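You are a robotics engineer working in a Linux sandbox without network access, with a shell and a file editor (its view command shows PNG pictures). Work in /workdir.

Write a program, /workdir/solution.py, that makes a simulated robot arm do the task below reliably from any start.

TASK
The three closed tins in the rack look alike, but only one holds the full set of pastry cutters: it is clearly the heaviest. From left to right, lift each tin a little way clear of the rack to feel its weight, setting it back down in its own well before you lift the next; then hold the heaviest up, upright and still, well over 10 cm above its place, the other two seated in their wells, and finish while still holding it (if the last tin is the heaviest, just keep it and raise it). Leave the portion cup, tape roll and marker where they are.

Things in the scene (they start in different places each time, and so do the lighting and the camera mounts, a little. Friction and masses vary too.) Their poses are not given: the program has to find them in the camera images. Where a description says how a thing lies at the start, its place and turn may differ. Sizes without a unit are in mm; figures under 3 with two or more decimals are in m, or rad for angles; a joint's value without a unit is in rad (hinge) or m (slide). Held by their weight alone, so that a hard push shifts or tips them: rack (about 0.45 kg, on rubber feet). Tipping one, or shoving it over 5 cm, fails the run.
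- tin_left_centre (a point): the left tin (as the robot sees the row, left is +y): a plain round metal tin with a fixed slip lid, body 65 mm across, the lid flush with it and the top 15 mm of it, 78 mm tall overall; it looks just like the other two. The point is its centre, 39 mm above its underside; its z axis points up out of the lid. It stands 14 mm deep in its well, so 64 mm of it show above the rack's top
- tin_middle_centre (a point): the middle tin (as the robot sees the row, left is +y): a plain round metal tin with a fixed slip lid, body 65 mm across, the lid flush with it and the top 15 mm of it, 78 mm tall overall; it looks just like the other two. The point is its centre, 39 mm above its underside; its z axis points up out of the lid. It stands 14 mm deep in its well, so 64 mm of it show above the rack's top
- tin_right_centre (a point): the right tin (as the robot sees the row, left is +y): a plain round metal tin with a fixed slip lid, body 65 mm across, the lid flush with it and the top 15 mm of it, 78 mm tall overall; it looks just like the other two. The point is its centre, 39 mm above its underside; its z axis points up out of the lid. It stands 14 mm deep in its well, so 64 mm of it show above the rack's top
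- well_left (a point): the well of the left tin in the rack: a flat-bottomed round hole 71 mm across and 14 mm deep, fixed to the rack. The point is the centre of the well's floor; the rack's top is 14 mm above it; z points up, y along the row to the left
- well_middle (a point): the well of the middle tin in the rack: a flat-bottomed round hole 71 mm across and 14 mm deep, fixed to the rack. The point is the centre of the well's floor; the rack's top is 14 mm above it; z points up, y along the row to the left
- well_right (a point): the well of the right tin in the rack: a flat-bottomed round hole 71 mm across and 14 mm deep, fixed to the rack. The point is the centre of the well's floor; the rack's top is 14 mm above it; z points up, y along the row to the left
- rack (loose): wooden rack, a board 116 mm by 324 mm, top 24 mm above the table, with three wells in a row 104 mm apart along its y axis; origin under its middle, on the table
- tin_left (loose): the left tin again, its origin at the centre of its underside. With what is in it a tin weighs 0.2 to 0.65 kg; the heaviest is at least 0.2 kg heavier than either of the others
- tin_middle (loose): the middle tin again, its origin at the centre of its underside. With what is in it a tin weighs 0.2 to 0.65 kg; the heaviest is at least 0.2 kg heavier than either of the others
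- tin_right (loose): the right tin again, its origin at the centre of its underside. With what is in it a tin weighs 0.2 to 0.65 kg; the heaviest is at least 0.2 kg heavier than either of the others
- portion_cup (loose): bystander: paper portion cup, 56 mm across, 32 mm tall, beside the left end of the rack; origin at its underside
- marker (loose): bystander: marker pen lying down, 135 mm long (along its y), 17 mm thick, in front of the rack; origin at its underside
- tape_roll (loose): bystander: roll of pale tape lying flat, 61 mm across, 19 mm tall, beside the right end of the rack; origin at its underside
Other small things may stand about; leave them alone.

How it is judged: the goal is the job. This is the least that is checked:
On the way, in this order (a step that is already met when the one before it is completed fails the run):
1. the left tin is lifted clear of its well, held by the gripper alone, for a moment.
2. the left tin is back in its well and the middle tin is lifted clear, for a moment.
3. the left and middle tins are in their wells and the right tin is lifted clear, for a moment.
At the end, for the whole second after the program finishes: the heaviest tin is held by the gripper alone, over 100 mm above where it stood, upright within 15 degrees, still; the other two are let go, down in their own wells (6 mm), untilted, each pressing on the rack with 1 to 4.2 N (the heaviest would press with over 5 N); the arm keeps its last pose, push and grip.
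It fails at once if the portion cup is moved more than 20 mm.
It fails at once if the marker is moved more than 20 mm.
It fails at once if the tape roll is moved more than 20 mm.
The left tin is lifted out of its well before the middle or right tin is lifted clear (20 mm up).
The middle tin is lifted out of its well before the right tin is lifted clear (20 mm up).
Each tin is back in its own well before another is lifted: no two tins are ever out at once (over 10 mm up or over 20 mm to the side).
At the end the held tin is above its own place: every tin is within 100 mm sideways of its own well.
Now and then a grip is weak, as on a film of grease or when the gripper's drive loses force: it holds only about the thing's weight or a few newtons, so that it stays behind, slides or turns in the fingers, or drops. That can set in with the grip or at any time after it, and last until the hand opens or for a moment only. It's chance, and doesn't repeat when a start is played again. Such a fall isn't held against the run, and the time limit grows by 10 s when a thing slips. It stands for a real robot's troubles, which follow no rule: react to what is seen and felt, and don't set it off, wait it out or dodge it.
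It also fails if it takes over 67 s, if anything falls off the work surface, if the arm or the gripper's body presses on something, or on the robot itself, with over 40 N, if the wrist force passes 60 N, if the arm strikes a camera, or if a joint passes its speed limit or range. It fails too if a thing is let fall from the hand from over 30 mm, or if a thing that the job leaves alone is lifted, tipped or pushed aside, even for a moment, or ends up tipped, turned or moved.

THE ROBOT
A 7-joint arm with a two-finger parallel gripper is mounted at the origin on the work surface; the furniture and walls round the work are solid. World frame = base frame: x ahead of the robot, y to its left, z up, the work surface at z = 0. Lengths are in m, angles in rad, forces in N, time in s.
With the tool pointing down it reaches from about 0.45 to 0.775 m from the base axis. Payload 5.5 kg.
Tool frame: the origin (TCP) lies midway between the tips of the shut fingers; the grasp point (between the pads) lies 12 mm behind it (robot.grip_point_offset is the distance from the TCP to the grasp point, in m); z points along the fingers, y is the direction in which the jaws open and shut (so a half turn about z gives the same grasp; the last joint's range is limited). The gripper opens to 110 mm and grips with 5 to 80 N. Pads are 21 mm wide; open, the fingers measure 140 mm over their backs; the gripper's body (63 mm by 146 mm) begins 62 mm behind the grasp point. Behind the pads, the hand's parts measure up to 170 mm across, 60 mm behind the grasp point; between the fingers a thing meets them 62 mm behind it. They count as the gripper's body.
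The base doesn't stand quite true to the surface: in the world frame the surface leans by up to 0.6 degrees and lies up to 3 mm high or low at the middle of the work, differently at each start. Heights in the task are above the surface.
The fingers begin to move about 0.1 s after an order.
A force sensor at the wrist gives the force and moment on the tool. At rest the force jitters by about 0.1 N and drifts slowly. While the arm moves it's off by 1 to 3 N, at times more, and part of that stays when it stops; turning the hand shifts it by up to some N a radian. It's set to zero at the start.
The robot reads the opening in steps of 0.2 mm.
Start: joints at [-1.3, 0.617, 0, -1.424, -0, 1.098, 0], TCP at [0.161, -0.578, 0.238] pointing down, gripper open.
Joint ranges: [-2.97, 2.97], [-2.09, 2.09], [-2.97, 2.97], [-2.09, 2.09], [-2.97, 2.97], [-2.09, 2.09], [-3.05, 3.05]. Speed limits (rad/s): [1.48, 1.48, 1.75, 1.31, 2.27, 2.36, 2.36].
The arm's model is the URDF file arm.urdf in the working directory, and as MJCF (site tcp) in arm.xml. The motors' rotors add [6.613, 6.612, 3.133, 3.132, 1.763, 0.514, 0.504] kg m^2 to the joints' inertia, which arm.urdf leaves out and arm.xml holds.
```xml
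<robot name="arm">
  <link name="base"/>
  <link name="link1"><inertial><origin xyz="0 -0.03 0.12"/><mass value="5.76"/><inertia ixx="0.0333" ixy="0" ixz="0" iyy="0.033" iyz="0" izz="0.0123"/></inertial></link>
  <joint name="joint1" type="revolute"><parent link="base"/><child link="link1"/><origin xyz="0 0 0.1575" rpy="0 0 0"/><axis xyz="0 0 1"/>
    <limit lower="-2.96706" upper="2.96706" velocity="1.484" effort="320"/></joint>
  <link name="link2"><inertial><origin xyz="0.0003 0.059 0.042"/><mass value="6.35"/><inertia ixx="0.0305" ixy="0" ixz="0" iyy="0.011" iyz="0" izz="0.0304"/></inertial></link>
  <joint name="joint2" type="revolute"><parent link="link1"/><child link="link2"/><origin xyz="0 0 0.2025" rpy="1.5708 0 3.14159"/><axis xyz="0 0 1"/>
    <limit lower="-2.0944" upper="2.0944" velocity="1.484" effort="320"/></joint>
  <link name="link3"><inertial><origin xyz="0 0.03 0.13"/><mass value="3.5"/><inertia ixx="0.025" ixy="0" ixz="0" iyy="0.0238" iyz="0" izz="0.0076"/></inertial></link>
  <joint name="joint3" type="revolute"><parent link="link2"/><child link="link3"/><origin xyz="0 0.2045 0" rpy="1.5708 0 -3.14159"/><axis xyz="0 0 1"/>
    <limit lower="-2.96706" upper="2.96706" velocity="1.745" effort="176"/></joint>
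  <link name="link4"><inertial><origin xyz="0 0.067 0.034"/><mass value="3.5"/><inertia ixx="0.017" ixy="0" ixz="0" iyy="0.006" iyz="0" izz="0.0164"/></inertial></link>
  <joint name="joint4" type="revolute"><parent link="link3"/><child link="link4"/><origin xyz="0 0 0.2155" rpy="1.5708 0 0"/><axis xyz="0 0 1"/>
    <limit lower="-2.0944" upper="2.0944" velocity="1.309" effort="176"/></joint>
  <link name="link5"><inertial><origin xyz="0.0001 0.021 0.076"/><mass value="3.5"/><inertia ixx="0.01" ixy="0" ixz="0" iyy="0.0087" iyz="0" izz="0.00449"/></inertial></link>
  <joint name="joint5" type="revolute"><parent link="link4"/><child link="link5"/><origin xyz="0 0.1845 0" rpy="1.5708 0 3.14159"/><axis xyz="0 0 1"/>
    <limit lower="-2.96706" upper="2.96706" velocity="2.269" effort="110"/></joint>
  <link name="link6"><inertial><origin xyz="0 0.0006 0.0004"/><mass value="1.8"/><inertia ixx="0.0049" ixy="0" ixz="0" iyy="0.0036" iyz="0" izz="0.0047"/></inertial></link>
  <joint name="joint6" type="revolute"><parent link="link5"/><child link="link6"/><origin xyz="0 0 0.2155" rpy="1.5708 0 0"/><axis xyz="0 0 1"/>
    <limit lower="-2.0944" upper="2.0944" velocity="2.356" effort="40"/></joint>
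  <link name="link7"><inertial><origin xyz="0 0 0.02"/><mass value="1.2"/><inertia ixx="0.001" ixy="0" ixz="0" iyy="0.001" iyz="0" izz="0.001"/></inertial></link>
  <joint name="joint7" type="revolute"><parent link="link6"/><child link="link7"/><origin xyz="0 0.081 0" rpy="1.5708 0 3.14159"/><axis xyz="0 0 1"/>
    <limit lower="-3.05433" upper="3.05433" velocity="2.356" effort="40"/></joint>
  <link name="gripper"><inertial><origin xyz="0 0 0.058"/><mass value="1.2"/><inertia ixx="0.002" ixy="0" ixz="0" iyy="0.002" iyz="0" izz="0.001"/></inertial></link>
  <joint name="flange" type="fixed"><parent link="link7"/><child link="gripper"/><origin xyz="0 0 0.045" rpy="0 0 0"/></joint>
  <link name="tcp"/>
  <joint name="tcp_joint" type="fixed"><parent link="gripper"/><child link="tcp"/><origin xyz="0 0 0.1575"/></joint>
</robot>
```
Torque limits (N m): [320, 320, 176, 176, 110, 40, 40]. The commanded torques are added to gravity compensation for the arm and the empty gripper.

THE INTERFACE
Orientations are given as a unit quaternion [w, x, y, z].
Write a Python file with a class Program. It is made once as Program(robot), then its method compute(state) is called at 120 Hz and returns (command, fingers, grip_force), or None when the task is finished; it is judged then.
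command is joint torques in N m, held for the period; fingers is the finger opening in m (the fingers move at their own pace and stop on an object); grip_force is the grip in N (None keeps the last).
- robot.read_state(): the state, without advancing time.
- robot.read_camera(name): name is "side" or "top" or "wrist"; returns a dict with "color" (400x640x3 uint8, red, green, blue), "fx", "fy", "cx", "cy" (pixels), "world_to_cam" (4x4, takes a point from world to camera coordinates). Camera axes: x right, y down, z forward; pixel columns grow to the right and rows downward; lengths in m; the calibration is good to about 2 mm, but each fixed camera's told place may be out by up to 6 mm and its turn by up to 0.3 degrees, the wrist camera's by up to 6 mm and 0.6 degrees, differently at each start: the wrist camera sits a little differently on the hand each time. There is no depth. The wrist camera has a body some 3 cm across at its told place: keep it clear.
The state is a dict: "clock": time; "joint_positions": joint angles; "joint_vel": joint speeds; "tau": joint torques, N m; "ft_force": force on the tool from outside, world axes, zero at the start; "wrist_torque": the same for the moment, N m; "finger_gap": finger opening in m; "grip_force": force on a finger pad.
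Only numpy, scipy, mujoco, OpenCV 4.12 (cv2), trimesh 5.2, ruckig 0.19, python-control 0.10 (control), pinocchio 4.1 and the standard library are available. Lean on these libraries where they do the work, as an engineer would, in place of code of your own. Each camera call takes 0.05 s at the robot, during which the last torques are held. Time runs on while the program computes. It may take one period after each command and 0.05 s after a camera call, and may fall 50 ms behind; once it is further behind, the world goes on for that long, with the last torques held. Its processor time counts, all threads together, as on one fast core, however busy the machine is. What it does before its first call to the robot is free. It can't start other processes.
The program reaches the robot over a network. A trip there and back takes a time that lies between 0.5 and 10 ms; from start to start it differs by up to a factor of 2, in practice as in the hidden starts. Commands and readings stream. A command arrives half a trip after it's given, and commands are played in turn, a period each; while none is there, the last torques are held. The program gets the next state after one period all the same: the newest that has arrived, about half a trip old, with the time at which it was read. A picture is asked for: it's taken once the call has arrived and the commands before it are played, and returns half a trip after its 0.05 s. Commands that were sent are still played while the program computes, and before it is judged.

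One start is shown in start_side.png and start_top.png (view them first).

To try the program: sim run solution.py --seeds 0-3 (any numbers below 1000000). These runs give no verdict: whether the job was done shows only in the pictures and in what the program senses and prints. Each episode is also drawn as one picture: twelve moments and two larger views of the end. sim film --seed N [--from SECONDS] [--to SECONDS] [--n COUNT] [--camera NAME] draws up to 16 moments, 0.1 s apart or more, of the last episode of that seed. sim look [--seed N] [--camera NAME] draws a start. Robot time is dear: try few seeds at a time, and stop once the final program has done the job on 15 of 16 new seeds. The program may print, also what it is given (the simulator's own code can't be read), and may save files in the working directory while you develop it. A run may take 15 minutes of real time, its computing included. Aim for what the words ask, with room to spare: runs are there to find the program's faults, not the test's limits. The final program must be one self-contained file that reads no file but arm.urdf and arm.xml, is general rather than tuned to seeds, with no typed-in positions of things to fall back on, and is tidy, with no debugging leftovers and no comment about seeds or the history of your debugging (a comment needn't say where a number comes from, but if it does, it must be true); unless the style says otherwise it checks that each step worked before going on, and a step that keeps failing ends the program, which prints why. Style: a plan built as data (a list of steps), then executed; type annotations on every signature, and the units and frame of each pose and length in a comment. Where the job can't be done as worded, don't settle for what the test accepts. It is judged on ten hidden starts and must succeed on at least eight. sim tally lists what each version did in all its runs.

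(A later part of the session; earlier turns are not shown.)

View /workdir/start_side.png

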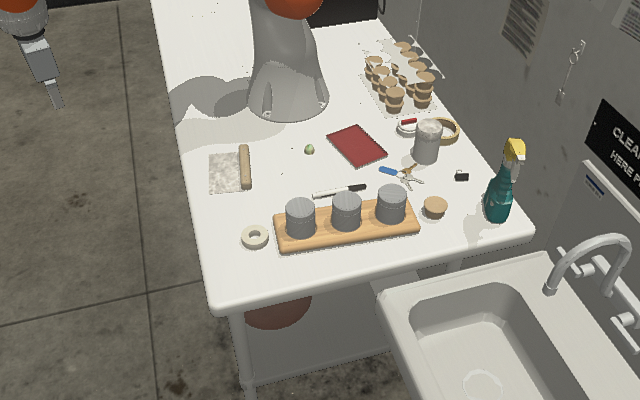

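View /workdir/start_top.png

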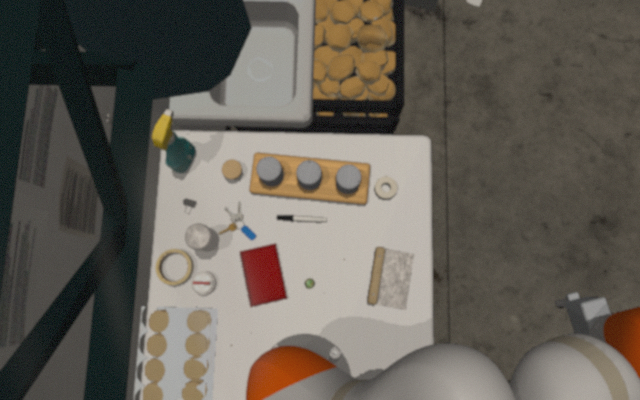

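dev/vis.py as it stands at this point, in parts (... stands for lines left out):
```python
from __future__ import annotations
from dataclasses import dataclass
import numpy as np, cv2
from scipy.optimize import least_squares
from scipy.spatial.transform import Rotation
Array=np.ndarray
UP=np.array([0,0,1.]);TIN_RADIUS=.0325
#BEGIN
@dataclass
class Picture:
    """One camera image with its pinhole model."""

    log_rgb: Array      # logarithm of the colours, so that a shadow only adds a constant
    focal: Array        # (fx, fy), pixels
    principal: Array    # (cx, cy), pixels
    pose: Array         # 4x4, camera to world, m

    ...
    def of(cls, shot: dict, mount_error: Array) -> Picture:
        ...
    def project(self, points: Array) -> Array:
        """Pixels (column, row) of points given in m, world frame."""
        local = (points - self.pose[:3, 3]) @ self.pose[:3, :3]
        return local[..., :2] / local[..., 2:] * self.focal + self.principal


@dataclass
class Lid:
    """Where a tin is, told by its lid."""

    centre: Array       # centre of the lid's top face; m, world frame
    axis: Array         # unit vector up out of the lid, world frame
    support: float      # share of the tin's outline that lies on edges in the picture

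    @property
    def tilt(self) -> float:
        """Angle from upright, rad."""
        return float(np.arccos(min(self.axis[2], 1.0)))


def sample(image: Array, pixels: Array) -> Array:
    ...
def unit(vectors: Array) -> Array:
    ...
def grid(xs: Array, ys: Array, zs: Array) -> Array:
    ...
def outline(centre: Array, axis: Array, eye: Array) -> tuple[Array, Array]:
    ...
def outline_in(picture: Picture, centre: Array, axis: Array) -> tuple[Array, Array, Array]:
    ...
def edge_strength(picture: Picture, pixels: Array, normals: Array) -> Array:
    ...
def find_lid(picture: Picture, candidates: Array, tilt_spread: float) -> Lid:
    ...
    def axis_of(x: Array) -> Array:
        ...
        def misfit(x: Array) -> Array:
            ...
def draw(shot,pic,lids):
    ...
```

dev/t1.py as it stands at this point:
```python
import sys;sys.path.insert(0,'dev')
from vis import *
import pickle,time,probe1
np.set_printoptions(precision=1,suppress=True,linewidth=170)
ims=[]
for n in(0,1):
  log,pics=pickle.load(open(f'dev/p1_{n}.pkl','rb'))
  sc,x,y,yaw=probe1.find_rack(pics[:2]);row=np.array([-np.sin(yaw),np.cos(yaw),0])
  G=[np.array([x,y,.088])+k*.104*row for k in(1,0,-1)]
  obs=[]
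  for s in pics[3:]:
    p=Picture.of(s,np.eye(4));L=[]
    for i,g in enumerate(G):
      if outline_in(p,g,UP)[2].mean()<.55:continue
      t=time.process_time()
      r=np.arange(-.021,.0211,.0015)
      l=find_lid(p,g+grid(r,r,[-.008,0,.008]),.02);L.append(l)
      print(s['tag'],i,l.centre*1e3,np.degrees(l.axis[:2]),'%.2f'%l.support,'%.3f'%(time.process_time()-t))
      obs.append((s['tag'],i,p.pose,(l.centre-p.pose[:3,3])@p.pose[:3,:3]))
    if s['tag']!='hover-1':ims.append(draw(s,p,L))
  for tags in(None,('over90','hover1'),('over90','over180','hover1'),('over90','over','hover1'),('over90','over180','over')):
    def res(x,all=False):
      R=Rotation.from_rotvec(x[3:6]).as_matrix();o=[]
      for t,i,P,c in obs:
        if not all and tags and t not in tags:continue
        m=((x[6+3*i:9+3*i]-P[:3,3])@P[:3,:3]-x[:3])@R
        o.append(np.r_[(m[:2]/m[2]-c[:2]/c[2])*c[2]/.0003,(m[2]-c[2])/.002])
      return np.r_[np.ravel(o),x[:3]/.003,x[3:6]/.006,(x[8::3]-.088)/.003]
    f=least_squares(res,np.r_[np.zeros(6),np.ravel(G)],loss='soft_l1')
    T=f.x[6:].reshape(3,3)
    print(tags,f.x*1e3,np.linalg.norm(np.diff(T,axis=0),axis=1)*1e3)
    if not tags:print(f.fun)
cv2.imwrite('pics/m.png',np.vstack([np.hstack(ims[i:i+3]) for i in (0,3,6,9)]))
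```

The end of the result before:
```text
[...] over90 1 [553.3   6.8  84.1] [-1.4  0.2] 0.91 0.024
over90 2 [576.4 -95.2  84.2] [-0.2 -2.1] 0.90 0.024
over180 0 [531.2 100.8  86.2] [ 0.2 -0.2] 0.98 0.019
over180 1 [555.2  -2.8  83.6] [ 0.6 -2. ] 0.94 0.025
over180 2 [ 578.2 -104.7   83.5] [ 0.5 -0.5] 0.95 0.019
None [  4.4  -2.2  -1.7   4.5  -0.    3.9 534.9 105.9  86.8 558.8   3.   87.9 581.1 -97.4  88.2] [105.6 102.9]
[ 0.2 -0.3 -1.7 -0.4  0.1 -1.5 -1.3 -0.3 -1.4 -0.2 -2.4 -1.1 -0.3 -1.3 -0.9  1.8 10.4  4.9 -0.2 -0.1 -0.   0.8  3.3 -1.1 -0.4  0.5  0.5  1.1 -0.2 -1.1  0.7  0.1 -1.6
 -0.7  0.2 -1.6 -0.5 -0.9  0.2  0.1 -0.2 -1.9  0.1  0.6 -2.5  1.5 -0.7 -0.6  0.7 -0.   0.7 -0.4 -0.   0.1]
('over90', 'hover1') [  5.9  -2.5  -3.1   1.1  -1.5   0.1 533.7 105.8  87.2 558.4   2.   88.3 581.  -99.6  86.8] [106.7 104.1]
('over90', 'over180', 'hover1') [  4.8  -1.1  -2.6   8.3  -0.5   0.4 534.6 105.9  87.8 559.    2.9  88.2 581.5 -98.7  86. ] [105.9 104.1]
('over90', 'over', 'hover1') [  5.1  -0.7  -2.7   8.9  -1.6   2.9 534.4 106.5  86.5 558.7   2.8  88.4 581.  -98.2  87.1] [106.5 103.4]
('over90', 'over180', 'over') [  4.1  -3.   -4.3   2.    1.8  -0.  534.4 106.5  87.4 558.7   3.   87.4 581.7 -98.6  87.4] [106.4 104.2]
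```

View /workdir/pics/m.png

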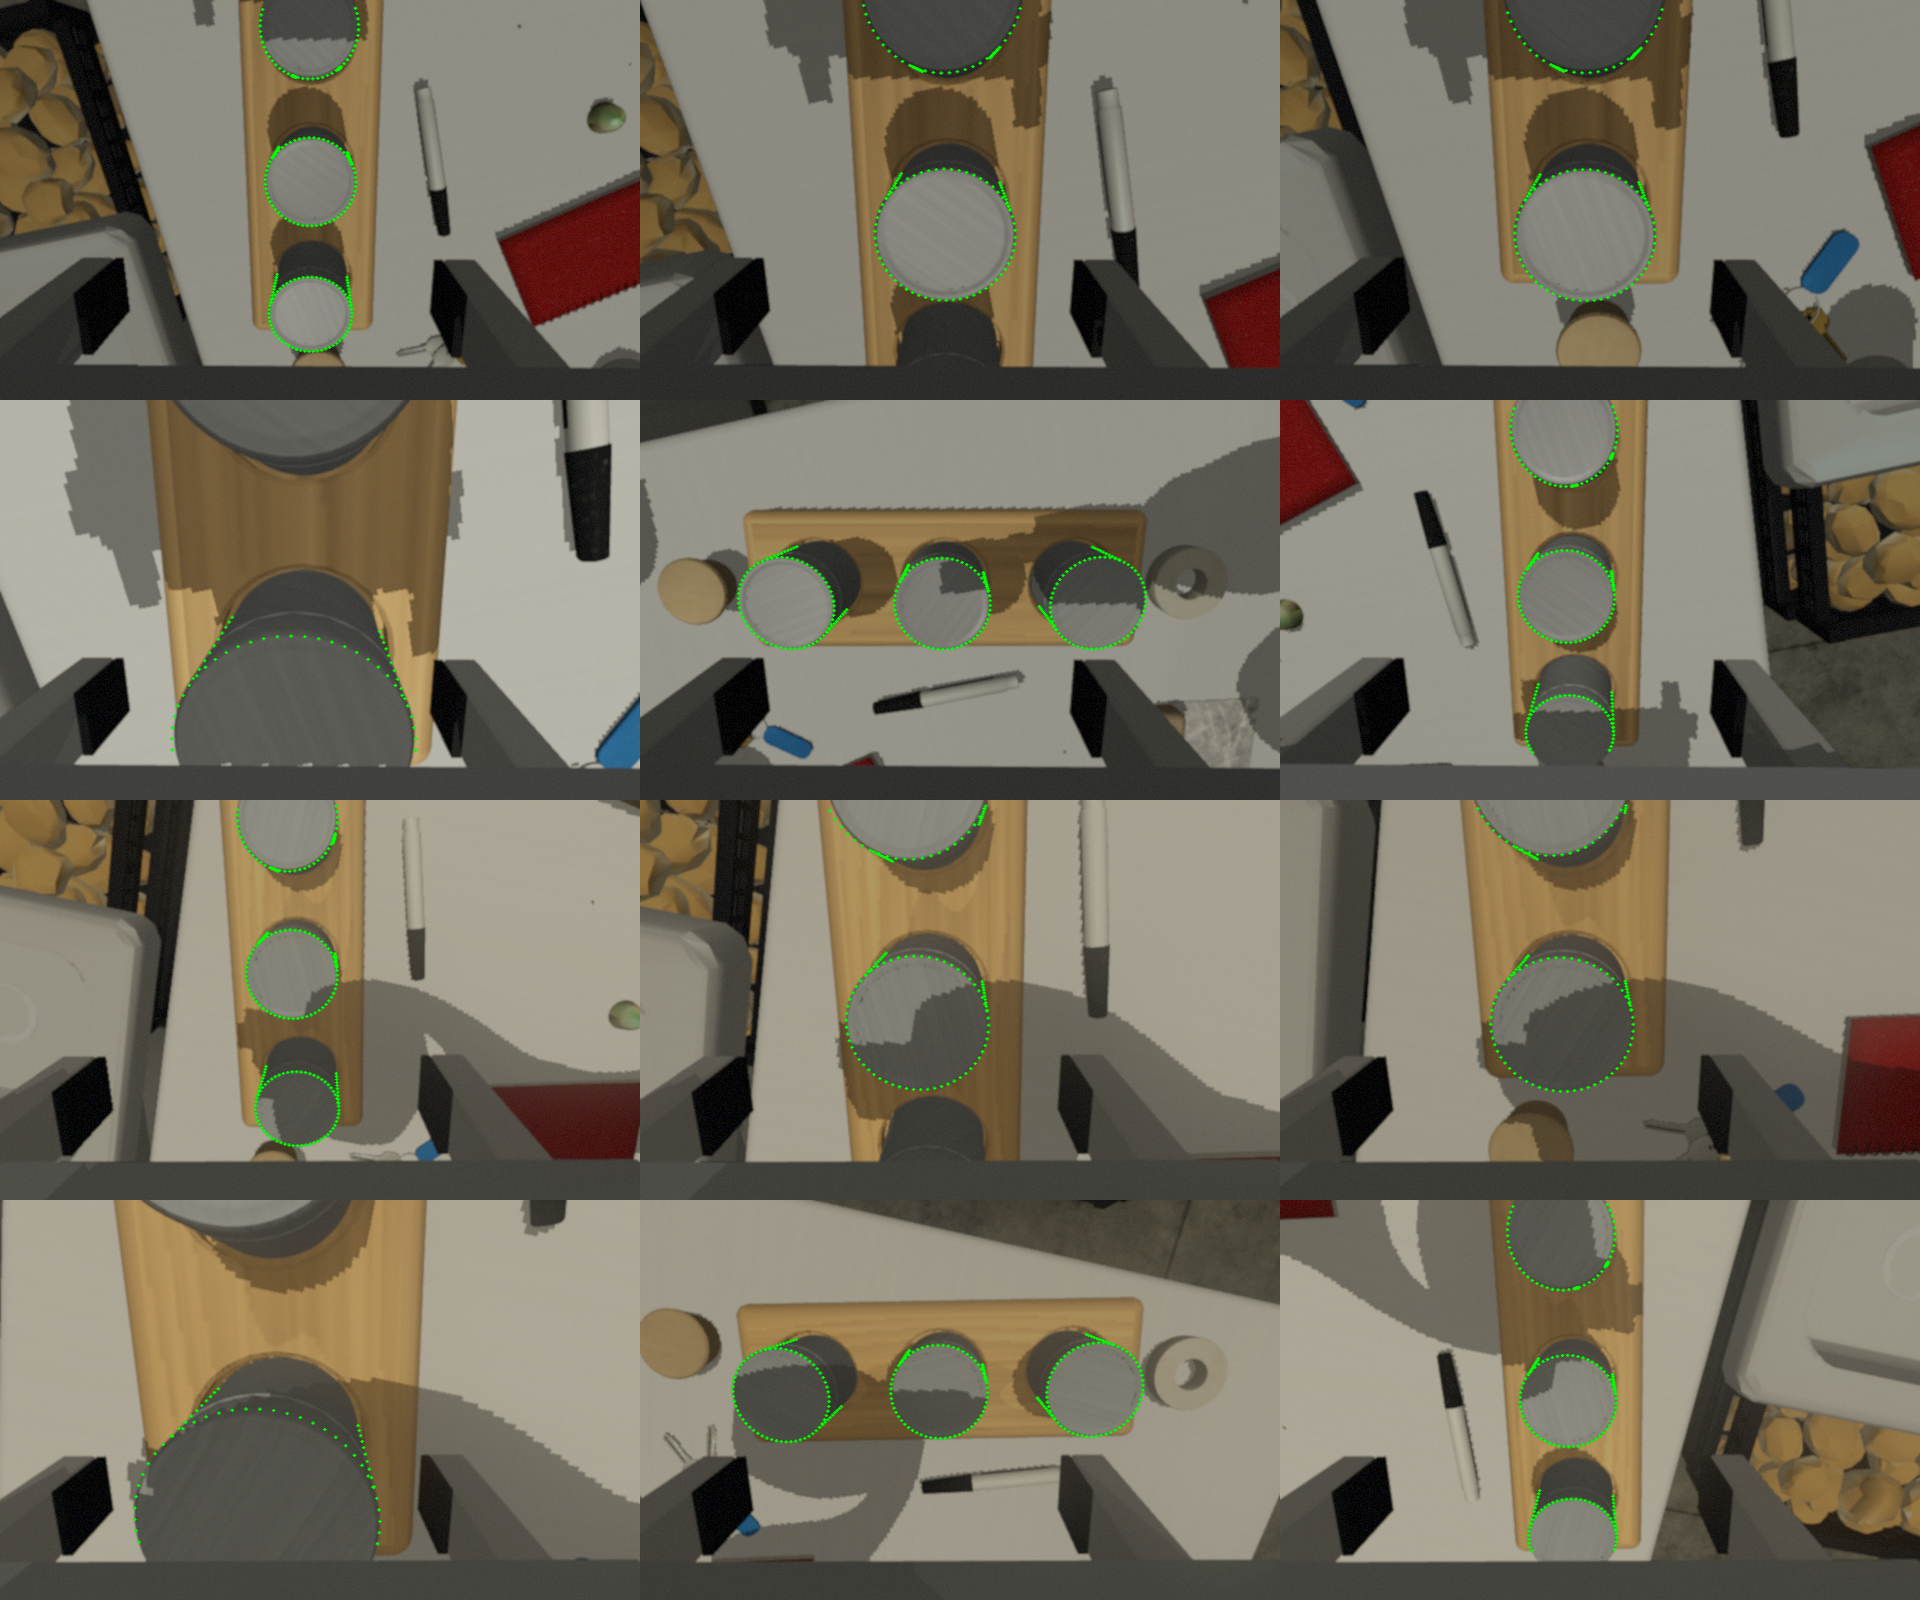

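```bash
cd /workdir; cat > solution.py <<'E'
"""Weigh three tins from left to right, then hold up the heaviest.

The fixed cameras find the rack. The wrist camera then finds the tins, from several sides so
that its own mounting error can be solved for, and later checks each grip and each seating.
The job is a list of steps; a step that fails is backed out of and tried again.

Units are m, rad, N and s. Positions are in the world (robot base) frame unless marked otherwise.
"""
from __future__ import annotations

from collections import deque
from dataclasses import dataclass
from typing import Any, Callable, Generator

import cv2
import mujoco
import numpy as np
import ruckig
from scipy.optimize import least_squares
from scipy.spatial.transform import Rotation

Array = np.ndarray
Task = Generator[None, None, Any]       # yields once per control period

cv2.setNumThreads(1)

PERIOD = 1 / 120                        # s
UP = np.array([0.0, 0.0, 1.0])          # world frame

# The things; lengths in m, heights above the work surface.
LEFT, MIDDLE, RIGHT = range(3)
TIN_NAMES = ("left", "middle", "right")
TIN_RADIUS = 0.0325
RIM_RADIUS = 0.0321                     # the lid's edge is rounded
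WELL_RADIUS = 0.0355
WELL_OFFSETS = np.array([0.104, 0.0, -0.104])   # along the rack's y axis
RACK_HALF_SIZE = (0.058, 0.162)         # along the rack's x and y axes
RACK_HEIGHT = 0.024
LID_HEIGHT = 0.088                      # of a seated tin
WEIGHT_RANGE = (1.3, 7.3)               # N: 0.2 to 0.65 kg, and room for error
WEIGHT_LEAD = 1.0                       # N: half the least lead of the heaviest tin

# Heights along world z, m.
SURVEY_HEIGHT = 0.135                   # TCP above the lids, to see the whole row
HOVER_HEIGHT = 0.045                    # TCP above the lids, to pass over them
GRIP_DEPTH = 0.040                      # TCP below the lid of the gripped tin
WEIGH_LIFT = 0.035                      # tin above its seat, to be weighed
FINAL_LIFT = 0.150                      # tin above its seat, at the end

# The hand.
OPEN_GAP = 0.110                        # m
GAP_TOLERANCE = 0.006                   # m, about the tin's diameter
GRIP_FORCE = 50.0                       # N
TOUCH_FORCE = 6.0                       # N upward: the held tin has landed
BUMP_FORCE = 18.0                       # N in any direction: the hand has hit something

# Vision.
PALM_ROWS = 48                          # pixel rows at the wrist picture's foot, hidden by the hand
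EDGE_CONTRAST = 0.015                   # least step in log colour per pixel that counts as an edge
MIN_SUPPORT = 0.6                       # share of an outline that must lie on edges
MIN_RACK_SCORE = 0.5                    # each fixed camera gives at most 1
SLIP_LIMIT = 0.004                      # m, movement of the lid in the hand
SEAT_LIMITS = (0.006, 0.004)            # m, lid off its seat sideways and upward
TILT_LIMIT = np.radians(5.0)            # rad, from upright

ATTEMPTS = 4                            # per step


class StepFailed(Exception):
    """A step's check found that it had not worked."""


# ------------------------------------------------------------------ geometry

def unit(vectors: Array) -> Array:
    return vectors / np.linalg.norm(vectors, axis=-1, keepdims=True)


def span(half_width: float, step: float) -> Array:
    """Evenly spaced values from -half_width to half_width."""
    return np.arange(-half_width, half_width + step / 2, step)


def grid(xs: Array, ys: Array, zs: Array) -> Array:
    """All combinations of the coordinates, as rows (x, y, z)."""
    return np.stack(np.meshgrid(xs, ys, zs, indexing="ij"), axis=-1).reshape(-1, 3)


def tool_down(yaw: float) -> Rotation:
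    """Tool to world, fingers down; at yaw 0 (rad about world z) the jaws move along world y."""
    return Rotation.from_euler("yz", [np.pi, yaw])


def row_of_wells(centre: Array, yaw: float) -> Array:
    """Points over the three wells of a rack at centre (m, world), turned by yaw (rad about z)."""
    return centre + np.outer(WELL_OFFSETS, [-np.sin(yaw), np.cos(yaw), 0.0])


# -------------------------------------------------------------------- vision

@dataclass
class Picture:
    """One camera image with its pinhole model."""

    log_rgb: Array      # logarithm of the colours, so that a shadow only adds a constant
    focal: Array        # (fx, fy), pixels
    principal: Array    # (cx, cy), pixels
    pose: Array         # 4x4, camera to world, m

    @classmethod
    def of(cls, shot: dict[str, Any], mount_error: Array) -> Picture:
        """Wrap a camera reading; mount_error is 4x4, true camera frame to told one, m."""
        smooth = cv2.GaussianBlur(shot["color"].astype(np.float32), (5, 5), 0.8)
        return cls(cv2.log(smooth + 10.0), np.array([shot["fx"], shot["fy"]]),
                   np.array([shot["cx"], shot["cy"]]),
                   np.linalg.inv(shot["world_to_cam"]) @ mount_error)

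    @property
    def eye(self) -> Array:
        """The camera's place; m, world."""
        return self.pose[:3, 3]

    def to_camera(self, points: Array) -> Array:
        """Points from the world frame into the camera's, m."""
        return (points - self.eye) @ self.pose[:3, :3]

    def project(self, points: Array) -> Array:
        """Pixels (column, row) of points given in m, world."""
        local = self.to_camera(points)
        return local[..., :2] / local[..., 2:] * self.focal + self.principal

    def sample(self, pixels: Array) -> Array:
        """Log colours at a 2-D array of pixels (column, row)."""
        return cv2.remap(self.log_rgb, pixels.astype(np.float32), None, cv2.INTER_LINEAR,
                         borderMode=cv2.BORDER_REPLICATE)

    def contrast(self, pixels: Array, normals: Array) -> Array:
        """Change of brightness and hue across a 2-D array of pixels, along their normals."""
        step = (self.sample(pixels + normals) - self.sample(pixels - normals)) / 2
        return np.hypot(step[..., 1], 2.0 * (step[..., 0] - step[..., 2]))


@dataclass
class Lid:
    """Where a tin is, told by its lid."""

    centre: Array       # middle of the lid's top face; m, world
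    axis: Array         # unit vector up out of the lid, world
    support: float      # share of the tin's outline that lies on edges in the picture

    @property
    def tilt(self) -> float:
        """Angle from upright, rad."""
        return float(np.arccos(min(self.axis[2], 1.0)))


def match_rack(pictures: list[Picture]) -> tuple[float, Array, float]:
    """Search the space ahead of the arm for a wooden board with three grey lids over it.

    Returns the match's score, the middle lid's centre (m, world) and the rack's yaw (rad about z).
    """
    cell = 0.004                                            # m
    xs, ys = np.arange(0.25, 0.95, cell), span(0.55, cell)  # m, world: the arm's reach and a margin
    wood = np.zeros((2, len(xs), len(ys)), np.float32)      # maps at the rack's top and at the lids
    for picture in pictures:
        for layer, height in zip(wood, (RACK_HEIGHT, LID_HEIGHT)):
            points = grid(xs, ys, np.array([height])).reshape(len(xs), len(ys), 3)
            colours = picture.sample(picture.project(points))
            warmth = colours[..., 0] - colours[..., 2]
            layer += np.clip((warmth - np.percentile(warmth, 30) - 0.2) / 0.3, 0.0, 1.0)

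    def mean_under(layer: Array, mask: Array) -> Array:
        return cv2.filter2D(layer, -1, (mask / mask.sum()).astype(np.float32),
                            borderType=cv2.BORDER_CONSTANT)

    dx, dy = np.meshgrid(span(0.144, cell), span(0.2, cell), indexing="ij")     # m, world axes
    matches = []
    for yaw in np.radians(span(36.0, 3.0)):
        x, y = np.cos(yaw) * dx + np.sin(yaw) * dy, np.cos(yaw) * dy - np.sin(yaw) * dx  # m, rack
        to_well = np.min([np.hypot(x, y - offset) for offset in WELL_OFFSETS], axis=0)
        outside = np.maximum(np.abs(x) - RACK_HALF_SIZE[0], np.abs(y) - RACK_HALF_SIZE[1])
        score = (mean_under(wood[0], (outside < 0) & (to_well > WELL_RADIUS))
                 - 0.5 * mean_under(wood[0], (outside > 0) & (outside < 4 * cell))
                 - 0.5 * mean_under(wood[1], to_well < TIN_RADIUS))
        i, j = np.unravel_index(score.argmax(), score.shape)
        matches.append((float(score[i, j]), np.array([xs[i], ys[j], LID_HEIGHT]), float(yaw)))
    return max(matches, key=lambda match: match[0])


def outline(centre: Array, axis: Array, eye: Array) -> tuple[Array, Array]:
    """Points on a tin's rim and two flanks as seen from eye, and their tangents; m, world."""
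    across = eye - centre - axis * ((eye - centre) @ axis)
    near = unit(across)
    side = np.cross(axis, near)
    flank = np.arccos(min(TIN_RADIUS / np.linalg.norm(across), 1.0))
    angles = np.linspace(0.0, 2 * np.pi, 60, endpoint=False)[:, None]
    depths = np.linspace(0.006, 0.058, 10)[:, None]         # m below the lid
    points = [RIM_RADIUS * (np.cos(angles) * near + np.sin(angles) * side)]
    points += [TIN_RADIUS * (np.cos(a) * near + np.sin(a) * side) - depths * axis
               for a in (flank, -flank)]
    tangents = [np.cos(angles) * side - np.sin(angles) * near, np.tile(axis, (2 * len(depths), 1))]
    return centre + np.vstack(points), np.vstack(tangents)


def outline_in(picture: Picture, centre: Array, axis: Array) -> tuple[Array, Array, Array]:
    """The outline's pixels in a wrist picture, its unit normals there, and which are in view."""
    points, tangents = outline(centre, axis, picture.eye)
    pixels = picture.project(points)
    along = unit(picture.project(points + 1e-4 * tangents) - pixels)
    height, width = picture.log_rgb.shape[:2]
    in_view = np.all((pixels > 4) & (pixels < (width - 4, height - PALM_ROWS)), axis=1)
    return pixels, along[:, ::-1] * (1, -1), in_view


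def find_lid(picture: Picture, candidates: Array) -> Lid:
    """Fit a tin's outline to the edges, from the best of the candidate lid centres (m, world)."""
    middle = candidates.mean(axis=0)
    _, normals, in_view = outline_in(picture, middle, UP)
    used = np.flatnonzero(in_view)[::2]
    if len(used) < 10:
        return Lid(middle, UP, 0.0)
    shape = outline(middle, UP, picture.eye)[0][used] - middle
    contrast = picture.contrast(picture.project(candidates[:, None] + shape), 1.5 * normals[used])
    start = candidates[np.argmax(np.sum(contrast / (contrast + 2 * EDGE_CONTRAST), axis=1))]

    def split(pose: Array) -> tuple[Array, Array]:
        return pose[:3], unit(np.array([pose[3], pose[4], 1.0]))

    def misfit(pose: Array) -> Array:
        model = picture.project(outline(*split(pose), picture.eye)[0])
        return np.r_[np.sum((model - edges) * normals, axis=1)[found], pose[3:] / 0.05]

    pose = np.r_[start, 0.0, 0.0]       # lid centre (m, world) and the axis's slopes along x and y
    for reach in (6.0, 4.0, 2.5):       # pixels
        pixels, normals, in_view = outline_in(picture, *split(pose))
        shifts = span(reach, 0.25)
        contrast = picture.contrast(pixels[:, None] + shifts[:, None] * normals[:, None],
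                                    normals[:, None])
        shift = shifts[contrast.argmax(axis=1)]
        found = in_view & (contrast.max(axis=1) > EDGE_CONTRAST) & (np.abs(shift) < reach)
        edges = pixels + shift[:, None] * normals
        pose = least_squares(misfit, pose, loss="cauchy", f_scale=reach / 4, x_scale="jac",
                             max_nfev=5).x
    on_edges = np.sum(np.abs(misfit(pose)[:-2]) < 1.2)
    return Lid(*split(pose), float(on_edges / max(in_view.sum(), 1)))


@dataclass
class Sighting:
    """One lid as the uncorrected wrist camera saw it."""

    tin: int
    camera: Array       # 4x4, told camera frame to world, m
    centre: Array       # m, camera frame


def solve_mount(sightings: list[Sighting], guess: Array) -> tuple[Array, Array, float]:
    """Find the wrist camera's mounting error and the lid centres that explain all sightings.

    Returns the error (4x4, true camera frame to told one, m), the three centres (m, world) and
    the median misfit in standard deviations.
    """
    tins = [s.tin for s in sightings]
    cameras = np.array([s.camera for s in sightings])
    seen = np.array([s.centre for s in sightings])

    def unpack(x: Array) -> tuple[Array, Array]:
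        error = np.eye(4)
        error[:3, 3], error[:3, :3] = x[:3], Rotation.from_rotvec(x[3:6]).as_matrix()
        return error, x[6:].reshape(3, 3)

    def misfit(x: Array) -> Array:
        """Each term is divided by its standard deviation, in m or rad."""
        error, centres = unpack(x)
        poses = cameras @ error
        model = np.einsum("ni,nij->nj", centres[tins] - poses[:, :3, 3], poses[:, :3, :3])
        sideways = model[:, :2] * seen[:, 2:] / model[:, 2:] - seen[:, :2]
        return np.r_[sideways.ravel() / 0.0003, (model[:, 2] - seen[:, 2]) / 0.002,
                     x[:3] / 0.003, x[3:6] / 0.006, (centres[:, 2] - LID_HEIGHT) / 0.003]

    fit = least_squares(misfit, np.r_[np.zeros(6), guess.ravel()], loss="soft_l1", max_nfev=25)
    return *unpack(fit.x), float(np.median(np.abs(fit.fun)))


# ----------------------------------------------------------------------- arm

def profile(start: Array, goal: Array, speed: Array, ramp: float) -> Array:
    """A smooth straight move from rest to rest, one row a period; ramp is its run-up time, s."""
    move = ruckig.InputParameter(len(start))
    move.current_position, move.target_position = start.tolist(), goal.tolist()
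    move.max_velocity = speed.tolist()
    move.max_acceleration = (2 * speed / ramp).tolist()
    move.max_jerk = (4 * speed / ramp ** 2).tolist()
    move.synchronization = ruckig.Synchronization.Phase
    path = ruckig.Trajectory(len(start))
    ruckig.Ruckig(len(start)).calculate(move, path)
    times = np.arange(PERIOD, path.duration, PERIOD)
    return np.array([path.at_time(t)[0] for t in times] + [goal])


class Arm:
    """Kinematics, a computed-torque servo, and the moves and readings built on them."""

    GAINS = (450.0, 34.0, 1500.0)       # on joint error, its rate and its integral: 1/s^2, 1/s, 1/s^3
    JOINT_SPEEDS = 0.65 * np.array([1.48, 1.48, 1.75, 1.31, 2.27, 2.36, 2.36])  # rad/s
    TURN_SPEED = 1.5                    # rad/s
    IK_JOINTS = [0, 1, 3, 4, 5, 6]      # the third joint stays put, which keeps the elbow up

    def __init__(self) -> None:
        self.model = mujoco.MjModel.from_xml_path("arm.xml")
        self.data = mujoco.MjData(self.model)
        self.state: dict[str, Any] = {}
        self.forces: deque[Array] = deque(maxlen=4)         # N, world
        self.target = np.zeros(7)                           # joint angles, rad
        self.last_target = np.zeros(7)                      # rad
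        self.last_speed = np.zeros(7)                       # rad/s
        self.error_sum = np.zeros(7)                        # rad s
        self.gap = OPEN_GAP                                 # ordered finger opening, m

    def sense(self, state: dict[str, Any]) -> None:
        if not self.state:
            self.target = self.last_target = np.array(state["joint_positions"])
        self.state = state
        self.forces.append(np.array(state["ft_force"]))

    @property
    def force(self) -> Array:
        """Lightly smoothed force on the tool; N, world."""
        return np.mean(self.forces, axis=0)

    @property
    def position(self) -> Array:
        """Measured place of the TCP; m, world."""
        return self.forward(self.state["joint_positions"])[0]

    def forward(self, joints: Array) -> tuple[Array, Rotation, Array]:
        """The TCP's place (m), orientation and 6x7 Jacobian, all in the world frame."""
        self.data.qpos[:] = joints
        mujoco.mj_kinematics(self.model, self.data)
        mujoco.mj_comPos(self.model, self.data)
        tcp, jacobian = self.data.site("tcp"), np.zeros((6, 7))
        mujoco.mj_jacSite(self.model, self.data, jacobian[:3], jacobian[3:], tcp.id)
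        return tcp.xpos.copy(), Rotation.from_matrix(tcp.xmat.reshape(3, 3)), jacobian

    def inverse(self, position: Array, turn: Rotation, rounds: int) -> Array:
        """Joint angles (rad) near the present target that give a TCP pose (m, world)."""
        joints = self.target.copy()
        for _ in range(rounds):
            at, turned, jacobian = self.forward(joints)
            error = np.r_[position - at, (turn * turned.inv()).as_rotvec()]
            if np.linalg.norm(error) < 1e-7:
                break
            step = np.linalg.solve(jacobian[:, self.IK_JOINTS], error)
            joints[self.IK_JOINTS] += step / max(1.0, np.abs(step).max() / 0.3)
        return joints

    def reach(self, position: Array, turn: Rotation) -> Array:
        """Joint angles (rad) for a TCP pose (m, world), checked to be within the arm's range."""
        joints = self.inverse(position, turn, 40)
        if (np.linalg.norm(self.forward(joints)[0] - position) > 1e-4
                or np.any(np.abs(joints) > self.model.jnt_range[:, 1] - 0.03)):
            raise StepFailed(f"{position.round(3)} m is out of reach")
        return joints

    def dynamics(self, speed: Array, acceleration: Array) -> Array:
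        """Joint torques (N m), gravity included, for a motion (rad/s, rad/s^2) from where it is."""
        self.data.qpos[:], self.data.qvel[:] = self.state["joint_positions"], speed
        self.data.qacc[:] = acceleration
        mujoco.mj_inverse(self.model, self.data)
        return self.data.qfrc_inverse.copy()

    def gravity(self) -> Array:
        """Joint torques that carry the arm and the empty hand, N m."""
        return self.dynamics(np.zeros(7), np.zeros(7))

    def torques(self) -> Array:
        """This period's command, N m."""
        speed = (self.target - self.last_target) / PERIOD
        error = self.last_target - self.state["joint_positions"]
        self.error_sum += error * PERIOD
        stiffness, damping, integral = self.GAINS
        acceleration = ((speed - self.last_speed) / PERIOD + stiffness * error
                        + damping * (speed - self.state["joint_vel"]) + integral * self.error_sum)
        self.last_target, self.last_speed = self.target, speed
        return self.dynamics(speed, acceleration) - self.gravity()

    def halt(self) -> None:
        """Stay where the arm is now."""
        self.target = self.last_target = np.array(self.state["joint_positions"])
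        self.last_speed = np.zeros(7)

    def wait(self, seconds: float, until: Callable[[], bool] = lambda: False) -> Task:
        """Hold still for at most so long; returns whether the condition came true."""
        for _ in range(round(seconds / PERIOD)):
            if until():
                return True
            yield
        return False

    def swing(self, position: Array, turn: Rotation) -> Task:
        """Move to a TCP pose (m, world) along a straight line in joint space."""
        for joints in profile(self.target, self.reach(position, turn), self.JOINT_SPEEDS, 0.6):
            self.target = joints
            yield

    def move(self, position: Array, turn: Rotation, speed: float,
             until: Callable[[], bool] = lambda: False) -> Task:
        """Move the TCP straight to a pose (m, world) at speed (m/s).

        Stops early and returns True if the condition comes true; fails if the hand hits something.
        """
        self.reach(position, turn)
        start, start_turn, _ = self.forward(self.target)
        goal = np.r_[position, (turn * start_turn.inv()).as_rotvec()]
        start_force = self.force
        for pose in profile(np.r_[start, np.zeros(3)], goal,
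                            np.repeat([speed, self.TURN_SPEED], 3), 0.4):
            if until():
                self.halt()
                return True
            if np.linalg.norm(self.force) > max(BUMP_FORCE, np.linalg.norm(start_force) + 10.0):
                self.halt()
                raise StepFailed("the hand hit something")
            self.target = self.inverse(pose[:3], Rotation.from_rotvec(pose[3:]) * start_turn, 2)
            yield
        return False

    def feel(self, seconds: float) -> Task:
        """The mean downward load at rest (N), by the wrist sensor and by the joint torques."""
        levers = self.forward(self.state["joint_positions"])[2][2]      # m, of a vertical force
        loads = []
        for _ in range(round(seconds / PERIOD)):
            yield
            extra = self.state["tau"] - self.gravity()
            loads.append((-self.state["ft_force"][2], levers @ extra / (levers @ levers)))
        return np.mean(loads, axis=0)


# ----------------------------------------------------------------------- job

@dataclass(frozen=True)
class Step:
    """One entry of the plan: a method of Program, and the tin it acts on, if any."""

    action: Callable[..., Task]
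    tin: int | None = None

    def __str__(self) -> str:
        name = self.action.__name__.replace("_", " ")
        return name if self.tin is None else f"{name} ({TIN_NAMES[self.tin]} tin)"


@dataclass
class Grip:
    """What is known of the tin in the hand."""

    tin: int
    seat: Array         # TCP at which the tin would stand in its well; m, world
    lid: Array          # lid centre from the TCP when it was gripped; m, tool frame
    tare: Array         # Arm.feel with the hand still empty, N


class Program:
    """Executes the plan, one control period at a time."""

    def __init__(self, robot: Any) -> None:
        self.robot = robot
        self.arm = Arm()
        self.mount_error = np.eye(4)        # wrist camera, true frame to told one, m
        self.rack_yaw = 0.0                 # rad about world z
        self.seats = np.zeros((3, 3))       # lid centres of tins centred in their wells; m, world
        self.weights = np.zeros(3)          # N
        self.grip: Grip | None = None
        self.plan = deque([
            Step(Program.find_rack),
            Step(Program.find_tins),
            Step(Program.weigh, LEFT),
            Step(Program.put_back, LEFT),
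            Step(Program.weigh, MIDDLE),
            Step(Program.put_back, MIDDLE),
            Step(Program.weigh, RIGHT),
            Step(Program.choose_heaviest),  # appends the closing steps
        ])
        self.execution = self.execute()

    def compute(self, state: dict[str, Any]) -> tuple[Array, float, float] | None:
        self.arm.sense(state)
        try:
            next(self.execution)
        except StopIteration:
            return None
        return self.arm.torques(), self.arm.gap, GRIP_FORCE

    def execute(self) -> Task:
        """Run the plan. After a failure the hand is freed and the step is tried again."""
        while self.plan:
            step = self.plan.popleft()
            for attempt in range(ATTEMPTS):
                try:
                    if attempt and self.grip:
                        yield from self.set_down()
                    yield from step.action(self, *([] if step.tin is None else [step.tin]))
                    break
                except StepFailed as failure:
                    print(f"{step} failed at {self.arm.state['clock']:.1f} s: {failure}")
                    yield from self.arm.wait(0.1)
            else:
                print(f"giving up: {step} failed {ATTEMPTS} times")
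                return
        print("done: holding the heaviest tin")

    # Steps.

    def find_rack(self) -> Task:
        """Locate the rack roughly with the fixed cameras."""
        yield
        pictures = [Picture.of(self.robot.read_camera(name), np.eye(4)) for name in ("top", "side")]
        score, centre, self.rack_yaw = match_rack(pictures)
        if score < MIN_RACK_SCORE:
            raise StepFailed("the fixed cameras show no rack")
        self.seats = row_of_wells(centre, self.rack_yaw)
        yield from self.arm.wait(0.1)

    def find_tins(self) -> Task:
        """Look at the tins from three sides, to place them and to calibrate the wrist camera."""
        views = [(MIDDLE, SURVEY_HEIGHT, np.pi / 2, (LEFT, MIDDLE, RIGHT)),     # over which tin,
                 (MIDDLE, SURVEY_HEIGHT, 0.0, (LEFT, MIDDLE, RIGHT)),           # how high (m),
                 (LEFT, HOVER_HEIGHT, -np.pi / 2, (LEFT,))]                     # yaw (rad, rack)
        offsets = grid(span(0.024, 0.0015), span(0.024, 0.0015), span(0.008, 0.008))    # m, world
        sightings = []
        if self.arm.position[2] < LID_HEIGHT + 0.8 * SURVEY_HEIGHT:
            yield from self.rise(LID_HEIGHT + SURVEY_HEIGHT)
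        for over, height, yaw, tins in views:
            yield from self.arm.swing(self.seats[over] + height * UP, tool_down(self.rack_yaw + yaw))
            picture = yield from self.look()
            for tin in tins:
                lid = find_lid(picture, self.seats[tin] + offsets)
                if lid.support > MIN_SUPPORT:
                    sightings.append(Sighting(tin, picture.pose, picture.to_camera(lid.centre)))
                yield from self.arm.wait(0.04)
        if {s.tin for s in sightings} != {LEFT, MIDDLE, RIGHT} or len(sightings) < 5:
            raise StepFailed("the wrist camera does not show all three tins")
        mount_error, centres, misfit = solve_mount(sightings, self.seats)
        row = centres[LEFT] - centres[RIGHT]
        yaw = float(np.arctan2(-row[0], row[1]))
        seats = row_of_wells(centres.mean(axis=0), yaw)
        if misfit > 2.0 or np.abs(seats - centres).max() > SEAT_LIMITS[0]:
            raise StepFailed("the views of the tins disagree")
        self.mount_error, self.rack_yaw, self.seats = mount_error, yaw, seats
        yield from self.arm.wait(0.05)

    def weigh(self, tin: int) -> Task:
        """Lift a tin clear of the rack and note its weight."""
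        self.weights[tin] = yield from self.pick_up(tin)
        print(f"the {TIN_NAMES[tin]} tin weighs {self.weights[tin]:.2f} N")

    def put_back(self, tin: int) -> Task:
        """Leave a tin seated in its well, taking it up again if it is not."""
        if not self.grip and not self.is_seated(tin, (yield from self.inspect(tin))):
            yield from self.pick_up(tin)
        if self.grip:
            yield from self.set_down()
            if not self.is_seated(tin, (yield from self.inspect(tin))):
                raise StepFailed("the tin is not down in its well")

    def choose_heaviest(self) -> Task:
        """Complete the plan from the weights."""
        _, second, heaviest = np.argsort(self.weights).tolist()
        if self.weights[heaviest] - self.weights[second] < WEIGHT_LEAD:
            raise StepFailed(f"no tin is clearly the heaviest: {self.weights.round(2)} N")
        if heaviest != RIGHT:
            self.plan.append(Step(Program.put_back, RIGHT))
        self.plan.append(Step(Program.hold_up, heaviest))
        yield

    def hold_up(self, tin: int) -> Task:
        """Raise a tin high over its well and see that it stays in the hand."""
        if not self.grip:
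            yield from self.pick_up(tin)
        yield from self.arm.move(self.grip.seat + FINAL_LIFT * UP, self.gripping_turn, 0.15,
                                 until=self.hand_is_empty)
        yield from self.check_hold()

    # Parts of steps.

    @property
    def gripping_turn(self) -> Rotation:
        """Tool to world: jaws across the row, the wrist camera on the right."""
        return tool_down(self.rack_yaw - np.pi / 2)

    def hand_is_empty(self) -> bool:
        return self.arm.state["finger_gap"] < 2 * TIN_RADIUS - GAP_TOLERANCE

    def is_seated(self, tin: int, lid: Lid) -> bool:
        offset = lid.centre - self.seats[tin]
        return (np.hypot(*offset[:2]) < SEAT_LIMITS[0] and offset[2] < SEAT_LIMITS[1]
                and lid.tilt < TILT_LIMIT)

    def look(self, settle: float = 0.15) -> Task:
        """Let the arm settle (s) and take a wrist picture."""
        yield from self.arm.wait(settle)
        return Picture.of(self.robot.read_camera("wrist"), self.mount_error)

    def rise(self, height: float) -> Task:
        """Move straight up until the TCP is at least at height (m, world z)."""
        position, turn, _ = self.arm.forward(self.arm.target)
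        if position[2] < height - 0.005:
            yield from self.arm.move(np.r_[position[:2], height], turn, 0.2)

    def inspect(self, tin: int) -> Task:
        """Bring the open hand over a tin's well and find the tin."""
        seat = self.seats[tin]
        yield from self.rise(seat[2] + HOVER_HEIGHT)
        yield from self.arm.move(seat + HOVER_HEIGHT * UP, self.gripping_turn, 0.25)
        picture = yield from self.look()
        lid = find_lid(picture, seat + grid(span(0.024, 0.0015), span(0.024, 0.0015),
                                            np.array([0.0, 0.005, 0.010])))
        yield from self.arm.wait(0.04)
        if lid.support < MIN_SUPPORT:
            raise StepFailed("no tin is seen standing at the well")
        return lid

    def lid_in_hand(self, expected: Array) -> Task:
        """Find the held lid near or below its expected place; both in m, tool frame."""
        picture = yield from self.look(0.0)
        position, turn, _ = self.arm.forward(self.arm.state["joint_positions"])
        offsets = grid(span(0.006, 0.001), span(0.002, 0.001), np.arange(-0.006, 0.03, 0.0015))
        lid = find_lid(picture, position + turn.apply(expected + offsets))
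        yield
        if lid.support < MIN_SUPPORT:
            raise StepFailed("the tin is not seen in the hand")
        return turn.inv().apply(lid.centre - position)

    def pick_up(self, tin: int) -> Task:
        """Grip a tin and hold it upright just clear of the rack; returns its weight, N."""
        arm, seat = self.arm, self.seats[tin]
        lid = yield from self.inspect(tin)
        if self.is_seated(tin, lid):
            # Both where the tin stands and the well's estimated middle should fit it: aim between.
            centre, axis = np.r_[lid.centre[:2], seat[2]], UP
            seat = (seat + centre) / 2
        else:
            centre, axis = lid.centre, lid.axis
        turn = Rotation.align_vectors(axis, UP)[0] * self.gripping_turn
        if lid.tilt > TILT_LIMIT or np.linalg.norm(centre - seat) > SEAT_LIMITS[0]:
            yield from arm.move(centre + 0.02 * axis, turn, 0.15)
        yield from arm.move(centre - GRIP_DEPTH * axis, turn, 0.15)
        yield from arm.wait(0.15)
        tare = yield from arm.feel(0.25)

        self.grip = Grip(tin, seat - GRIP_DEPTH * UP, np.array([0.0, 0.0, -GRIP_DEPTH]), tare)
        arm.gap = 0.0
        yield from arm.wait(1.5, until=lambda: arm.state["finger_gap"] < 2 * TIN_RADIUS + 0.002)
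        yield from arm.wait(0.25)
        if abs(arm.state["finger_gap"] - 2 * TIN_RADIUS) > GAP_TOLERANCE:
            raise StepFailed("the fingers did not close on the tin")
        self.grip.lid = yield from self.lid_in_hand(self.grip.lid)

        clear = self.grip.seat + WEIGH_LIFT * UP
        if turn.apply(UP)[2] > -np.cos(0.01) or np.linalg.norm(centre - seat) > SEAT_LIMITS[0]:
            yield from self.rise(clear[2])
        else:
            clear[:2] = centre[:2]
        yield from arm.move(clear, self.gripping_turn, 0.06, until=self.hand_is_empty)
        return (yield from self.check_hold())

    def check_hold(self) -> Task:
        """Check that the tin hangs in the hand where it was gripped; returns its weight, N."""
        yield from self.arm.wait(0.3, until=self.hand_is_empty)
        by_wrist, by_joints = (yield from self.arm.feel(0.35)) - self.grip.tare
        weight = (by_wrist + by_joints) / 2
        if self.hand_is_empty():
            raise StepFailed("the tin slipped out of the hand")
        slip = np.linalg.norm((yield from self.lid_in_hand(self.grip.lid)) - self.grip.lid)
        if slip > SLIP_LIMIT:
            raise StepFailed(f"the tin slipped {slip * 1000:.0f} mm in the fingers")
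        if not WEIGHT_RANGE[0] < weight < WEIGHT_RANGE[1]:
            raise StepFailed(f"a load of {weight:.1f} N is not that of a tin")
        return float(weight)

    def set_down(self) -> Task:
        """Lower the held tin until it lands, then open the hand."""
        arm, grip = self.arm, self.grip

        def landed() -> bool:
            return arm.force[2] + grip.tare[0] > TOUCH_FORCE or self.hand_is_empty()

        above = grip.seat + WEIGH_LIFT * UP
        stopped = self.hand_is_empty()
        if not stopped and arm.position[2] > above[2] + 0.02:
            stopped = yield from arm.move(above + 0.02 * UP, self.gripping_turn, 0.15, until=landed)
        if not stopped and arm.position[2] > above[2] - 0.005:
            stopped = yield from arm.move(np.r_[above[:2], arm.position[2]], self.gripping_turn,
                                          0.06, until=landed)
        if not stopped:
            position, turn, _ = arm.forward(arm.target)
            yield from arm.move(np.r_[position[:2], grip.seat[2] - 0.003], turn, 0.035, until=landed)
        arm.gap = OPEN_GAP
        if not (yield from arm.wait(2.0, until=lambda: arm.state["finger_gap"] > OPEN_GAP - 0.015)):
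            raise StepFailed("the hand did not open")
        self.grip = None
E
cat > dev/mk.py <<'E'
import sys
src=open('solution.py').read()
extra=open(sys.argv[2]).read() if len(sys.argv)>2 else ''
src+='''

import pickle, os, time, builtins
_LOG=[];_PICS=[];_FITS=[];_EV=[]
_fl=find_lid
def find_lid(p,c):
    t=time.process_time();l=_fl(p,c);_FITS.append((len(_PICS)-1,p.pose,c,l.centre,l.axis,l.support,time.process_time()-t));return l
_mr=match_rack
def match_rack(p):
    r=_mr(p);print('  rack',round(r[0],2),r[1],round(r[2],2));return r
_sm=solve_mount
def solve_mount(s,g):
    r=_sm(s,g);print('  mount',len(s),(r[0][:3,3]*1e3).round(1),'fit',round(r[2],2),'coarse err',(np.abs(r[1]-g).max()*1e3).round(1),'spacing',(np.linalg.norm(np.diff(r[1],axis=0),axis=1)*1e3).round(1));return r
class _R:
    def __init__(s,r,p):s.r=r;s.p=p
    def read_camera(s,n):
        c=s.r.read_camera(n);_PICS.append(dict(c,name=n,clock=s.p.arm.state['clock'],held=s.p.grip is not None));return c
_P=Program
_init=_P.__init__;_comp=_P.compute;_feel=Arm.feel;_lih=_P.lid_in_hand;_seat=_P.is_seated
def _i(s,r):
    np.set_printoptions(precision=3,suppress=True);_init(s,_R(r,s))
def _f(s,t):
    r=yield from _feel(s,t);_EV.append(('feel',s.state['clock'],r));return r
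def _l(s,e):
    r=yield from _lih(s,e);_EV.append(('hand',s.arm.state['clock'],np.r_[r*1e3,_FITS[-1][5]]));return r
def _s(s,tin,l):
    _EV.append(('seat',s.arm.state['clock'],np.r_[(l.centre-s.seats[tin])*1e3,np.degrees(l.tilt),l.support]));return _seat(s,tin,l)
def _inject(s,st,o):return o
def _c(s,st):
    o=_comp(s,st)
    if o is None:
        n=len([f for f in os.listdir('dev') if f.startswith('r_')]);print('  log',n)
        pickle.dump((_LOG,_PICS,_FITS,_EV),open(f'dev/r_{n}.pkl','wb'));return None
    o=_inject(s,st,o)
    _LOG.append(dict(st,p=s.arm.position,gap=o[1]));return o
_P.__init__=_i;_P.compute=_c;Arm.feel=_f;_P.lid_in_hand=_l;_P.is_seated=_s
'''+extra
open(sys.argv[1],'w').write(src)
E
cat > dev/ev.py <<'E'
import pickle,sys,numpy as np
np.set_printoptions(precision=2,suppress=True,linewidth=170)
for n in sys.argv[1:]:
  log,pics,fits,ev=pickle.load(open(f'dev/r_{n}.pkl','rb'));print('log',n,'fit time',max(f[-1] for f in fits))
  for e in ev:print(' ',e[0],'%.2f'%e[1],e[2])
E
python - <<'E'
import solution as S,pickle,numpy as np,time
print(S.tool_down(0).as_matrix().round(2),S.tool_down(.3).as_matrix().round(2))
for n in(0,1):
  log,pics=pickle.load(open(f'dev/p1_{n}.pkl','rb'))
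  t=time.process_time();print(S.match_rack([S.Picture.of(p,np.eye(4)) for p in pics[:2]]),time.process_time()-t)
  print([S.match_rack([S.Picture.of(p,np.eye(4))]) for p in pics[:2]])
a=S.Arm();a.sense(log[0]);print(a.gravity(),log[0]['g']);print(a.dynamics(np.zeros(7),np.eye(7)[6])-a.gravity())
for yaw in(-.4,0,.4): print(a.reach(np.array([.56,0,.22]),S.tool_down(np.pi/2+yaw)))
t=time.process_time();print(len(S.profile(np.zeros(6),np.r_[0,0,.1,0,0,0],np.ones(6)*.2,.4)),len(S.profile(np.zeros(6),np.zeros(6),np.ones(6)*.2,.4)),time.process_time()-t)
print(S.Rotation.align_vectors(S.UP,S.UP)[0].as_rotvec(),S.Rotation.align_vectors(S.unit(np.array([.1,0,1])),S.UP)[0].as_rotvec())
E
```

```text
[[-1.  0.  0.]
 [ 0.  1.  0.]
 [-0.  0. -1.]] [[-0.96 -0.3   0.  ]
 [-0.3   0.96  0.  ]
 [-0.    0.   -1.  ]]
(1.2106560468673706, array([ 0.518, -0.018,  0.088]), -0.20943951023931956) 0.7563818449999999
[(0.7761650681495667, array([ 0.514, -0.018,  0.088]), -0.20943951023931956), (0.6374921202659607, array([ 0.53 , -0.018,  0.088]), -0.20943951023931956)]
(1.0377953052520752, array([0.554, 0.01 , 0.088]), 0.20943951023931956) 0.7825744620000004
[(0.7373442053794861, array([0.554, 0.01 , 0.088]), 0.20943951023931956), (0.594322144985199, array([0.57 , 0.002, 0.088]), 0.20943951023931956)]
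[ 0.00000000e+00 -6.01984721e+01 -4.93005740e-01  2.46986671e+01
 -6.35852592e-01 -1.94737310e-03 -1.35525272e-19] [ 0.00000000e+00 -6.01984721e+01 -4.93005740e-01  2.46986671e+01
 -6.35852592e-01 -1.94737310e-03 -1.35525272e-19]
[-1.99999966e-03  5.85187792e-08 -1.62955204e-03 -3.84723933e-08
  9.10212192e-04 -7.34641021e-09  5.06000000e-01]
[-3.82758784e-06  5.55805662e-01  6.96392092e-06 -1.57736362e+00
 -7.66635352e-06  1.00842072e+00 -1.17079047e+00]
[-3.82251504e-06  5.55805659e-01  6.96392092e-06 -1.57736363e+00
 -7.66634549e-06  1.00842071e+00 -1.57079046e+00]
Traceback (most recent call last):
  File "<stdin>", line 8, in <module>
  File "/workdir/solution.py", line 362, in reach
    raise StepFailed(f"{position.round(3)} m is out of reach")
solution.StepFailed: [0.56 0.   0.22] m is out of reach
```

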